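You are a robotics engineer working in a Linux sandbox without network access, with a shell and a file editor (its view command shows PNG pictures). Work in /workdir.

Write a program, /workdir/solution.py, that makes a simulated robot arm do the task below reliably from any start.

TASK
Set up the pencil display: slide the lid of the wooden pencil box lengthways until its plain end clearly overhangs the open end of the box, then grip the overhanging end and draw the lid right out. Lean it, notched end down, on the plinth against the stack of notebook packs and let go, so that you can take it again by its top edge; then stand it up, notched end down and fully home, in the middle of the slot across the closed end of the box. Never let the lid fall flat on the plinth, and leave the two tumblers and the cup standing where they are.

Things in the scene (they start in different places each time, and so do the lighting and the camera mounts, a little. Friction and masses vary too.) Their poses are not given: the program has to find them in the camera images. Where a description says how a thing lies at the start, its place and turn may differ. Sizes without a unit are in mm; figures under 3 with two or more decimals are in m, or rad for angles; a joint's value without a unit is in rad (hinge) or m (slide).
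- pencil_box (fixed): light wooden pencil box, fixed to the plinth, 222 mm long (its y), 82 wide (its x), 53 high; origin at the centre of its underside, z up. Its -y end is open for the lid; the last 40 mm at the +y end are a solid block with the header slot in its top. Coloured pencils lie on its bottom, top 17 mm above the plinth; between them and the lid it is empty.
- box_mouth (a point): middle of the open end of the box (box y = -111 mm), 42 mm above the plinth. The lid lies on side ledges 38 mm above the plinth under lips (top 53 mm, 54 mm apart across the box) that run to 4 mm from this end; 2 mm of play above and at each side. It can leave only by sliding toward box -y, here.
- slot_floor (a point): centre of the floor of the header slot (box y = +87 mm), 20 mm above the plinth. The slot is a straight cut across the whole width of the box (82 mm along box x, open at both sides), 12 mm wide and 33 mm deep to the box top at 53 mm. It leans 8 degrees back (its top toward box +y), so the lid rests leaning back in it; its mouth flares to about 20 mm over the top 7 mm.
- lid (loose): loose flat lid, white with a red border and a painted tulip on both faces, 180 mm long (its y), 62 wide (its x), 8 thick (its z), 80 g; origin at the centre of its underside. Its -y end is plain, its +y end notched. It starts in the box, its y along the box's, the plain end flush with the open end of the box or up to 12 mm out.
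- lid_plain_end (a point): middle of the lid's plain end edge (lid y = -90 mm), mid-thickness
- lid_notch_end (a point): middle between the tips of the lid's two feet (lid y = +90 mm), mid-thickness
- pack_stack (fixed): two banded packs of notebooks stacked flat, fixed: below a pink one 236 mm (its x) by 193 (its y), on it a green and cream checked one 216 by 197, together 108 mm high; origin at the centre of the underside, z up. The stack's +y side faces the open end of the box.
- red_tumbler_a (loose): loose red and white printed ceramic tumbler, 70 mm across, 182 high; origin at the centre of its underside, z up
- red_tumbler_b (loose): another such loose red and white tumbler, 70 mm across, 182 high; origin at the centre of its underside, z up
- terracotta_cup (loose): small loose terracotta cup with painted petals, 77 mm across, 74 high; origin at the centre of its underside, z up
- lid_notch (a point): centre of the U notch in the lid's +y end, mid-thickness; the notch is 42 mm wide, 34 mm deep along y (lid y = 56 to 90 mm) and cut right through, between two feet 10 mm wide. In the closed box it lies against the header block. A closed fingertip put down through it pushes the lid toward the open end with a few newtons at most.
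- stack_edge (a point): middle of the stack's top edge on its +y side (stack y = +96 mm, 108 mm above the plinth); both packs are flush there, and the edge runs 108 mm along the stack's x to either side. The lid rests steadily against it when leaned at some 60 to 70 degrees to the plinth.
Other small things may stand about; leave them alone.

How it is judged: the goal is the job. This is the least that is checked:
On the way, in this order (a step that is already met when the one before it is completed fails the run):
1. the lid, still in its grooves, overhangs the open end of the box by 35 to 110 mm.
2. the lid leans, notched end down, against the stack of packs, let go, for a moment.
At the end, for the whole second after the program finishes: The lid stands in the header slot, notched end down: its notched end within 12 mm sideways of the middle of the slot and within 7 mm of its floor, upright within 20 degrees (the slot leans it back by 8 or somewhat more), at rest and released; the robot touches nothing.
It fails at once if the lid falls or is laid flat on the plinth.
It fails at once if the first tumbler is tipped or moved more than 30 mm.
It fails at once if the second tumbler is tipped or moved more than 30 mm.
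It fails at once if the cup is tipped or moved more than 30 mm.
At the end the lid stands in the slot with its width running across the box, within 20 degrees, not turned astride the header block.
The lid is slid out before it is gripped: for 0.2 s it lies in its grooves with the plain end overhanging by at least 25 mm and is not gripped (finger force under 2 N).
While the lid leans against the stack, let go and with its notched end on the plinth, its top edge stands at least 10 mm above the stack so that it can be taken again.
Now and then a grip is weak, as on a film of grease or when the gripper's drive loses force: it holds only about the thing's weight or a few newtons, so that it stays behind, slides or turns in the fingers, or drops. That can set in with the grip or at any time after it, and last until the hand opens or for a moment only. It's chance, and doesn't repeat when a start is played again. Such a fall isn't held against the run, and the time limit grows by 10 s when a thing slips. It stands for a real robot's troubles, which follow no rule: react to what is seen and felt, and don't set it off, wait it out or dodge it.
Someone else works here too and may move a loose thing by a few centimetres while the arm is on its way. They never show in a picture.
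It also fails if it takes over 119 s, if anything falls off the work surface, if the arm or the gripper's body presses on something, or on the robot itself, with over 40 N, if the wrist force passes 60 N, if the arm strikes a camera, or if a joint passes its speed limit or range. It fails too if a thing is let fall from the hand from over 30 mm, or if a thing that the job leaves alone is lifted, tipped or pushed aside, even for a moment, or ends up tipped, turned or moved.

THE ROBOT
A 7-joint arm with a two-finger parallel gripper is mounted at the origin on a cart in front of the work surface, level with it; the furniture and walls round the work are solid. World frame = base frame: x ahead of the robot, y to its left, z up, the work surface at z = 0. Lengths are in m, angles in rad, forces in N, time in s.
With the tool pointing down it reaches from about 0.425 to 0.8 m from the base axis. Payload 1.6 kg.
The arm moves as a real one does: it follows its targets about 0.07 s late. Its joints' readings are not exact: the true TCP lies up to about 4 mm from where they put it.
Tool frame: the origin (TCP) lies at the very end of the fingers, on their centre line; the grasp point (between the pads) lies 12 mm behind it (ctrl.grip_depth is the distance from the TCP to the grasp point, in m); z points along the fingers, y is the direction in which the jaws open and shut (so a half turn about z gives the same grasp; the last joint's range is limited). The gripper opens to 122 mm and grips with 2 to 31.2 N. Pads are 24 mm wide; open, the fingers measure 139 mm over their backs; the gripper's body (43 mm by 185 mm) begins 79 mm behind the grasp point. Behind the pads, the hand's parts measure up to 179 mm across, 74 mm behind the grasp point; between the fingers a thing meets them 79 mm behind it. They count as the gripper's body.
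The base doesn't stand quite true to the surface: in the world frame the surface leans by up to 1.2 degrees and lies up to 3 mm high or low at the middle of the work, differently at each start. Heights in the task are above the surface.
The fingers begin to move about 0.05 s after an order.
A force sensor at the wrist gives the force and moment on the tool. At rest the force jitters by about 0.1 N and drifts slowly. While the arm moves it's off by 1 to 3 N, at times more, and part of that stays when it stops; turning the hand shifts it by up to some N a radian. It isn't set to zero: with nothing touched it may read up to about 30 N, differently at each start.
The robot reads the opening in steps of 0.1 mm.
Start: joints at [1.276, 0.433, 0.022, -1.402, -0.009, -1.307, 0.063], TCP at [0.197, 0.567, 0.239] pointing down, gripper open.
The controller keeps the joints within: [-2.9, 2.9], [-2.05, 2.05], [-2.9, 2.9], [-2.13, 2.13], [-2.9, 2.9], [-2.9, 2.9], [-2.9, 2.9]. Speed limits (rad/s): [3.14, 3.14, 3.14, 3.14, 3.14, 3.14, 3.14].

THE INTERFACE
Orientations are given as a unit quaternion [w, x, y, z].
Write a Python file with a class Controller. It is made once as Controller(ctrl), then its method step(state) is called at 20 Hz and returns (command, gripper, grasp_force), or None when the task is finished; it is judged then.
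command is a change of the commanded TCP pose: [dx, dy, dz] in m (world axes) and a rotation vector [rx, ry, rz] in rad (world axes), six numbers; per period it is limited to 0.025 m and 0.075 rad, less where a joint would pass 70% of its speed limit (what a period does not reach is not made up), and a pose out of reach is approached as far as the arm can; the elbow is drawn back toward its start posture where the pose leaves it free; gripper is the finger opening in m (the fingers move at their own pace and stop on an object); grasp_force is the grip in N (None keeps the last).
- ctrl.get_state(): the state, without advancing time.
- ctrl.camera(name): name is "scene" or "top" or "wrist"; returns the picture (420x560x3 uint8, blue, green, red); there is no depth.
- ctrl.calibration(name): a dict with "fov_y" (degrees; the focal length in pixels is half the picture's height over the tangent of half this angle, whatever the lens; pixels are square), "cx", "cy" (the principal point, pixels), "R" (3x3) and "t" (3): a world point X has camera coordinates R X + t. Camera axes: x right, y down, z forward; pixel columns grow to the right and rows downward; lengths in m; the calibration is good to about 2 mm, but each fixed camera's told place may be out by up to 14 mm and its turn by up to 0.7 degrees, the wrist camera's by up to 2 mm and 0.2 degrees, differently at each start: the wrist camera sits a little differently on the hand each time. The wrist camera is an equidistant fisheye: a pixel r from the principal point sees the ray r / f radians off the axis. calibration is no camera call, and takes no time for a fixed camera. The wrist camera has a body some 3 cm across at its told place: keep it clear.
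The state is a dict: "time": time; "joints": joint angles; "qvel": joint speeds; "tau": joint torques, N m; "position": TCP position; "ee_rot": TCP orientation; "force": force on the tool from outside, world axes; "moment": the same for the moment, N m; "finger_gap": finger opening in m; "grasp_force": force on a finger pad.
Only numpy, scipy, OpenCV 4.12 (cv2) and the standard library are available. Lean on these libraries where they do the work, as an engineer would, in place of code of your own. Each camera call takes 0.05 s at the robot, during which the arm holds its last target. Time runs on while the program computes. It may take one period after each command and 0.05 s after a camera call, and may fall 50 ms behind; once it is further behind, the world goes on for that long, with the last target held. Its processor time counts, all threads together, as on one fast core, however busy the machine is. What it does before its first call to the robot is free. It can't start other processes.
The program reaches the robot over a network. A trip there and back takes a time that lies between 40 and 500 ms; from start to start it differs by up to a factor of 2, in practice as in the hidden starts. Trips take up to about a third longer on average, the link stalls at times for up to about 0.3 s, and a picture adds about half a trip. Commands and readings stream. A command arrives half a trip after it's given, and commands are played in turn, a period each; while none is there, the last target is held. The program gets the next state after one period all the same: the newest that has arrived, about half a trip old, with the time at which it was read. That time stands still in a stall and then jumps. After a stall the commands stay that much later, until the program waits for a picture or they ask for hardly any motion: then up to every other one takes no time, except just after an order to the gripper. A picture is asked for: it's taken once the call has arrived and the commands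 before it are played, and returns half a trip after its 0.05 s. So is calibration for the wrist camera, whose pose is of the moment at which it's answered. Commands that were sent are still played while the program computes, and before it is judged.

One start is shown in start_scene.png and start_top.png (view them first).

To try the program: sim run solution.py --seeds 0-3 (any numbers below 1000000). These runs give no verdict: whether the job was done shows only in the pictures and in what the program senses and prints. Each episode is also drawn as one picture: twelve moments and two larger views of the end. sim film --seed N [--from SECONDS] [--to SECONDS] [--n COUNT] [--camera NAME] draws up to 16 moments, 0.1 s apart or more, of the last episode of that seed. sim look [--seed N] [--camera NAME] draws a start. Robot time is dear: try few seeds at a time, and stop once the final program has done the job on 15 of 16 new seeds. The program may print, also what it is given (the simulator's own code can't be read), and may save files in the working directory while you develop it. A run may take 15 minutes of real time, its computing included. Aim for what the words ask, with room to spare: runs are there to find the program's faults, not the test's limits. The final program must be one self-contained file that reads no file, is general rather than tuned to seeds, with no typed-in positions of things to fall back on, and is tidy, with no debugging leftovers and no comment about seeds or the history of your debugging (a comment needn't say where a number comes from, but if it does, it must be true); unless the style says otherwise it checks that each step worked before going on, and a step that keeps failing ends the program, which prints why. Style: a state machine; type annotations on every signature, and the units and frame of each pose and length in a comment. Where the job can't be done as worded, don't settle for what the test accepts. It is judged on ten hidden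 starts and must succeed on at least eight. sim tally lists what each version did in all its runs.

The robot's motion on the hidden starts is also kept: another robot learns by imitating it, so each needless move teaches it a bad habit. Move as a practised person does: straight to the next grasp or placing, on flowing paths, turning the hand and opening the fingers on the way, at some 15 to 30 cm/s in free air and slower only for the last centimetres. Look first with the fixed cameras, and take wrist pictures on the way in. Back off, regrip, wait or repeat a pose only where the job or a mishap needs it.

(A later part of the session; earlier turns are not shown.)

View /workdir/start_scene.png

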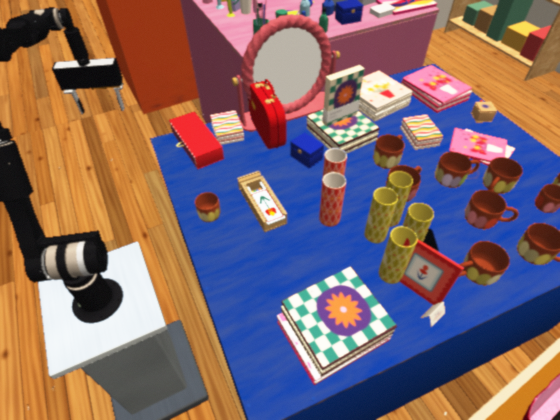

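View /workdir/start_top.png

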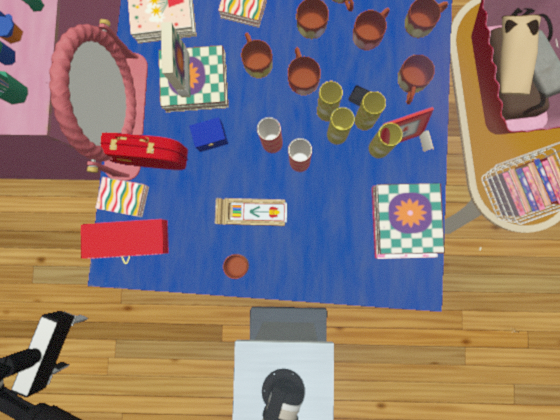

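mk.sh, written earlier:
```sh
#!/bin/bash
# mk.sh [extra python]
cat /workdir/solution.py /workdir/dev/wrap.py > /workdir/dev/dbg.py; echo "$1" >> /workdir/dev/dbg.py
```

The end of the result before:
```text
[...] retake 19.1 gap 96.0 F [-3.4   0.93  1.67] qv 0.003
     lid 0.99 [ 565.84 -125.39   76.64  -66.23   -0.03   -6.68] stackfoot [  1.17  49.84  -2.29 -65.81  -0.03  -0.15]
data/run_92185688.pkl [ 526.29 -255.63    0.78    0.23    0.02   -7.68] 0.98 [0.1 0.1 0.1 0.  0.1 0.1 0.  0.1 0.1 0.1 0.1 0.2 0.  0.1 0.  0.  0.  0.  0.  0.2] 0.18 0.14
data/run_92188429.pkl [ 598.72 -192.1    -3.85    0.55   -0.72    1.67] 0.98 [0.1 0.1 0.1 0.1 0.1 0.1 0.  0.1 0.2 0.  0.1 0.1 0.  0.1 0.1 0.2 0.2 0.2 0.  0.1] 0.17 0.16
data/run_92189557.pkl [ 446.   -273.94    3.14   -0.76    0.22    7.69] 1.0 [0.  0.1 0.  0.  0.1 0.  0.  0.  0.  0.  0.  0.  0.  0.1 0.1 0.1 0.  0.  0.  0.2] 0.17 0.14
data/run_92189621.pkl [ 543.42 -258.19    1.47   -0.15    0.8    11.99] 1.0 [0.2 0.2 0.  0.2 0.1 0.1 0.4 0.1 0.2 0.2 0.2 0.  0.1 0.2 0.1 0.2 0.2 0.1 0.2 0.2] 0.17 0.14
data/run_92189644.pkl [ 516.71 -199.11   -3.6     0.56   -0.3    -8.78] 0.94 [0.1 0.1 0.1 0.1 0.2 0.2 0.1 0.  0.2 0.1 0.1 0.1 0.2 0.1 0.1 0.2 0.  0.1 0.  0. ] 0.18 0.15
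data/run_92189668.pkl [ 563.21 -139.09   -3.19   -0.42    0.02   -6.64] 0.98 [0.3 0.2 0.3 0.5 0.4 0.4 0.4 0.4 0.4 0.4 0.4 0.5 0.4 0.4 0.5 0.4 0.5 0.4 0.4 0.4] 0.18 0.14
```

```bash
cd /workdir; cat >> dev/wrap.py <<'EOF'
FAULT=None   # (step, first period, periods, gap, force)
_st=Controller.step
def _step(s,st):
    r=_st(s,st)
    if r is None or FAULT is None: return r
    s.n=getattr(s,'n',-1)
    if s.n>=0 or s.cur==FAULT[0]: s.n+=1
    if FAULT[1]<=s.n<FAULT[1]+FAULT[2] and s.held is not None: return r[0],FAULT[3],FAULT[4]
    return r
Controller.step=_step
EOF
dev/mk.sh "FAULT=('draw',36,6,0.07,30)"; sim run dev/dbg.py --seeds 37; python3 dev/an.py;  cp m.png mA.png; dev/mk.sh "FAULT=('carry',26,6,0.07,20)"; sim run dev/dbg.py --seeds 3; python3 dev/an.py
```

View /workdir/mA.png

View /workdir/m.png

```text
seed 37: ran (39.68 s, 1.34 s of it while the program computed)
  peaks (forces smoothed over 0.04 s; joint_speed as a share of its limit): {'wrist_N': 14.63, 'joint_speed': 0.67}
  printed:
    13.5 s, DRAW: the lid has slipped out of the fingers; next: SEARCH.
    The lid stands in the slot.
    saved /workdir/data/run_92190858.pkl box [443.6, 144.6, -8.6, -0.3, -0.0, 3.4]
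    lean [-1.0, 49.5, -5.2, -65.8, -0.1, 1.0] final [-0.1, 86.0, 20.2, -100.2, 0.1, 0.1]
    support c:0.98 b:1.00 l:0.99 l:0.97 l:1.00 l:0.99 c:0.95 l:0.96 l:1.00 b:1.00 l:0.97 l:1.00 l:0.98 roll 0 0 room 1.0
    dF {'slide': 5.3, 'grip_end': 4.7, 'draw': 16.7, 'search_lid': 3.7, 'pick_up': 12.3, 'lean': 2.9, 'retake': 3.1, 'carry': 4.9, 'stand': 6.5, 'release': 8.0}
seed 37 drawn, picture: /workdir/pics/film_8_37.png
1 run
survey 0.17 gap 121.9 F [-2.87  4.53 -3.43] qv 0.021
     cover 0.98 [ 453.01 -270.17    0.     -0.      0.      8.21]
slide 3.93 gap 80.0 F [-2.41  3.54 -3.56] qv 0.003
     box 1.0 [444.82 144.03  -7.55  -0.29  -0.     3.41]
     lid 0.99 [446.46 113.55  29.5   -2.02  -0.49   3.42] boxfoot [-0.2  59.36 38.17 -1.73 -0.49  0.01]
grip_end 9.32 gap 96.0 F [-3.08  3.61 -3.49] qv 0.003
     lid 0.97 [450.69  53.38  31.93  -0.41  -0.01   2.7 ] boxfoot [ 1.59 -1.05 42.84 -0.12 -0.01 -0.71]
search_lid 15.98 gap 96.0 F [-2.61  3.73 -3.35] qv 0.003
     lid 1.0 [ 455.67 -153.87   -5.69   -2.95    2.72    2.87] boxfoot [  -6.08 -207.94    0.15   -2.66    2.73   -0.53]
pick_up 18.95 gap 80.0 F [-2.84  3.56 -3.21] qv 0.002
     lid 0.99 [ 455.15 -153.1    -2.11   -1.2     0.65    3.  ] boxfoot [  -6.71 -207.2     6.49   -0.91    0.65   -0.41]
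lean 24.29 gap 61.6 F [-2.8   3.83 -4.92] qv 0.012
     cover 0.95 [ 444.83 -276.33    3.96   -0.92    0.36    6.72]
     lid 0.96 [ 440.81 -238.75   98.2   -70.15    0.82    7.58] stackfoot [ -1.33  68.15  10.69 -69.23   0.44   0.87] inhand [-1.64  2.09 -2.16 -0.02  0.73  0.56]
retake 28.62 gap 96.0 F [-3.05  3.47 -3.11] qv 0.002
     lid 1.0 [ 443.18 -262.63   80.65  -66.7     0.27    7.75] stackfoot [ -1.03  49.47  -5.17 -65.78  -0.11   1.03]
stand 34.04 gap 61.8 F [-2.76  3.84 -4.56] qv 0.046
     box 1.0 [443.59 144.56  -8.63  -0.3   -0.     3.42]
     lid 0.97 [439.13 249.04 160.85 -98.31  -0.08   3.27] boxfoot [  1.89  95.1   80.35 -98.02  -0.08  -0.15] inhand [ 0.3  -3.23  1.53 -0.29  0.02 -0.19]
stand 36.42 gap 61.8 F [-2.75  4.59  1.88] qv 0.001
     lid 1.0 [437.45 240.79 101.1  -98.3   -0.02   3.6 ] boxfoot [ -0.33  87.3   20.55 -98.    -0.02   0.18] inhand [-0.03 -0.22 -0.37 -0.19 -0.01  0.01]
release 38.21 gap 96.0 F [-3.02  3.82 -3.36] qv 0.003
     lid 0.98 [ 437.78  242.97  100.31 -100.5     0.1     3.57] boxfoot [  -0.06   86.01   20.17 -100.2     0.1     0.15]
delay 7
seed 3: ran (56.58 s, 3.12 s of it while the program computed)
  peaks (forces smoothed over 0.04 s; joint_speed as a share of its limit): {'wrist_N': 14.3, 'joint_speed': 0.48}
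  printed:
    23.2 s, CARRY: the lid has slipped out of the fingers; next: SEARCH.
    The lid stands in the slot.
    saved /workdir/data/run_92191334.pkl box [611.7, 94.9, -3.1, 0.1, -0.1, 0.8]
    lean [-5.3, 41.1, -2.8, -65.1, 0.1, -0.3] final [0.7, 84.4, 21.1, -107.0, -1.2, -0.1]
    support c:0.98 b:1.00 l:0.98 l:0.96 c:0.94 l:0.96 l:1.00 l:1.00 l:0.99 c:0.89 l:0.94 l:1.00 b:1.00 l:0.97 l:0.96 l:0.94 roll 0 0 room 0.124
    dF {'slide': 4.5, 'grip_end': 3.7, 'draw': 15.6, 'lean': 11.1, 'retake': 10.0, 'carry': 4.4, 'search_lid': 4.8, 'pick_up': 12.9, 'stand': 2.5, 'release': 6.4}
seed 3 drawn, picture: /workdir/pics/film_9_3.png
1 run
survey 0.19 gap 121.9 F [2.15 0.04 0.29] qv 0.01
     cover 0.98 [ 604.2  -308.57    0.     -0.     -0.     -0.01]
slide 4.6 gap 80.0 F [ 1.2  -0.06  0.48] qv 0.002
     box 1.0 [611.84  95.46  -2.51   0.08  -0.04   0.84]
     lid 0.98 [611.79  64.52  33.27  -0.97  -0.71   0.74] boxfoot [-0.35 59.17 38.17 -1.06 -0.67 -0.1 ]
grip_end 10.1 gap 96.0 F [1.64 0.9  0.15] qv 0.029
     lid 0.96 [612.42   2.61  35.05   1.12  -1.17  -0.83] boxfoot [ 1.75 -2.92 43.31  1.04 -1.13 -1.67]
lean 15.3 gap 61.7 F [ 1.44 -0.1  -0.93] qv 0.009
     cover 0.94 [ 605.34 -300.44   -3.42    0.08   -1.04   -0.43]
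     lid 0.96 [ 607.57 -267.51  103.55  -71.23   -0.14   -0.39] stackfoot [  2.57  61.94  21.63 -71.31   0.89   0.04] inhand [-1.01  3.93 -0.21 -0.47  0.09  0.48]
retake 19.35 gap 96.0 F [ 1.06 -0.1   0.39] qv 0.03
     lid 1.0 [ 598.78 -292.54   75.78  -66.53   -0.93   -0.34] stackfoot [ -5.4   43.69  -3.31 -66.61   0.11   0.09]
search_lid 25.94 gap 96.0 F [ 1.7   0.17 -0.17] qv 0.013
     lid 1.0 [615.84 -18.42  45.44  -2.03   1.15 179.01] boxfoot [  -0.51 -203.9    49.05   -1.94    1.12  178.17]
pick_up 32.5 gap 80.0 F [ 0.94 -1.38 -0.13] qv 0.023
     lid 0.99 [615.   -18.39  50.43  -0.97   2.3  179.16] boxfoot [  -1.2  -203.83   55.71   -0.88    2.26  178.33]
lean 40.92 gap 61.6 F [ 1.58  0.42 -1.11] qv 0.005
     cover 0.89 [ 605.57 -298.3    -3.94    0.12   -1.04   -0.65]
     lid 0.94 [ 603.99 -261.57  104.18  -70.87   -0.09   -0.29] stackfoot [ -1.62  66.25  22.98 -70.98   0.95   0.36] inhand [-1.87  2.24 -0.83 -0.53  0.29  0.89]
retake 45.29 gap 96.0 F [1.74 0.2  0.49] qv 0.015
     lid 1.0 [ 598.86 -295.28   74.74  -64.93   -0.9    -0.92] stackfoot [ -5.33  41.06  -2.82 -65.06   0.14  -0.27]
stand 50.83 gap 61.8 F [ 1.48  0.   -0.64] qv 0.039
     box 1.0 [611.67  94.92  -3.06   0.08  -0.05   0.83]
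     lid 0.97 [612.8  201.77 163.51 -97.61  -0.68   1.13] boxfoot [  3.86  98.98  76.7  -97.69  -0.62   0.3 ] inhand [ 2.28  0.17  5.84  0.26 -0.43 -0.71]
stand 53.22 gap 61.8 F [1.17 0.42 4.76] qv 0.015
     lid 0.96 [610.28 192.57 108.01 -98.27  -0.2    0.91] boxfoot [  0.37  88.7   21.31 -98.35  -0.14   0.07] inhand [-0.02 -0.14 -0.85 -0.33  0.02  0.01]
release 55.08 gap 96.0 F [ 1.12  0.17 -0.33] qv 0.009
     lid 0.94 [ 608.97  201.54  105.46 -106.87   -1.22    0.72] boxfoot [   0.7    84.38   21.13 -106.95   -1.17   -0.11]
delay 8
```

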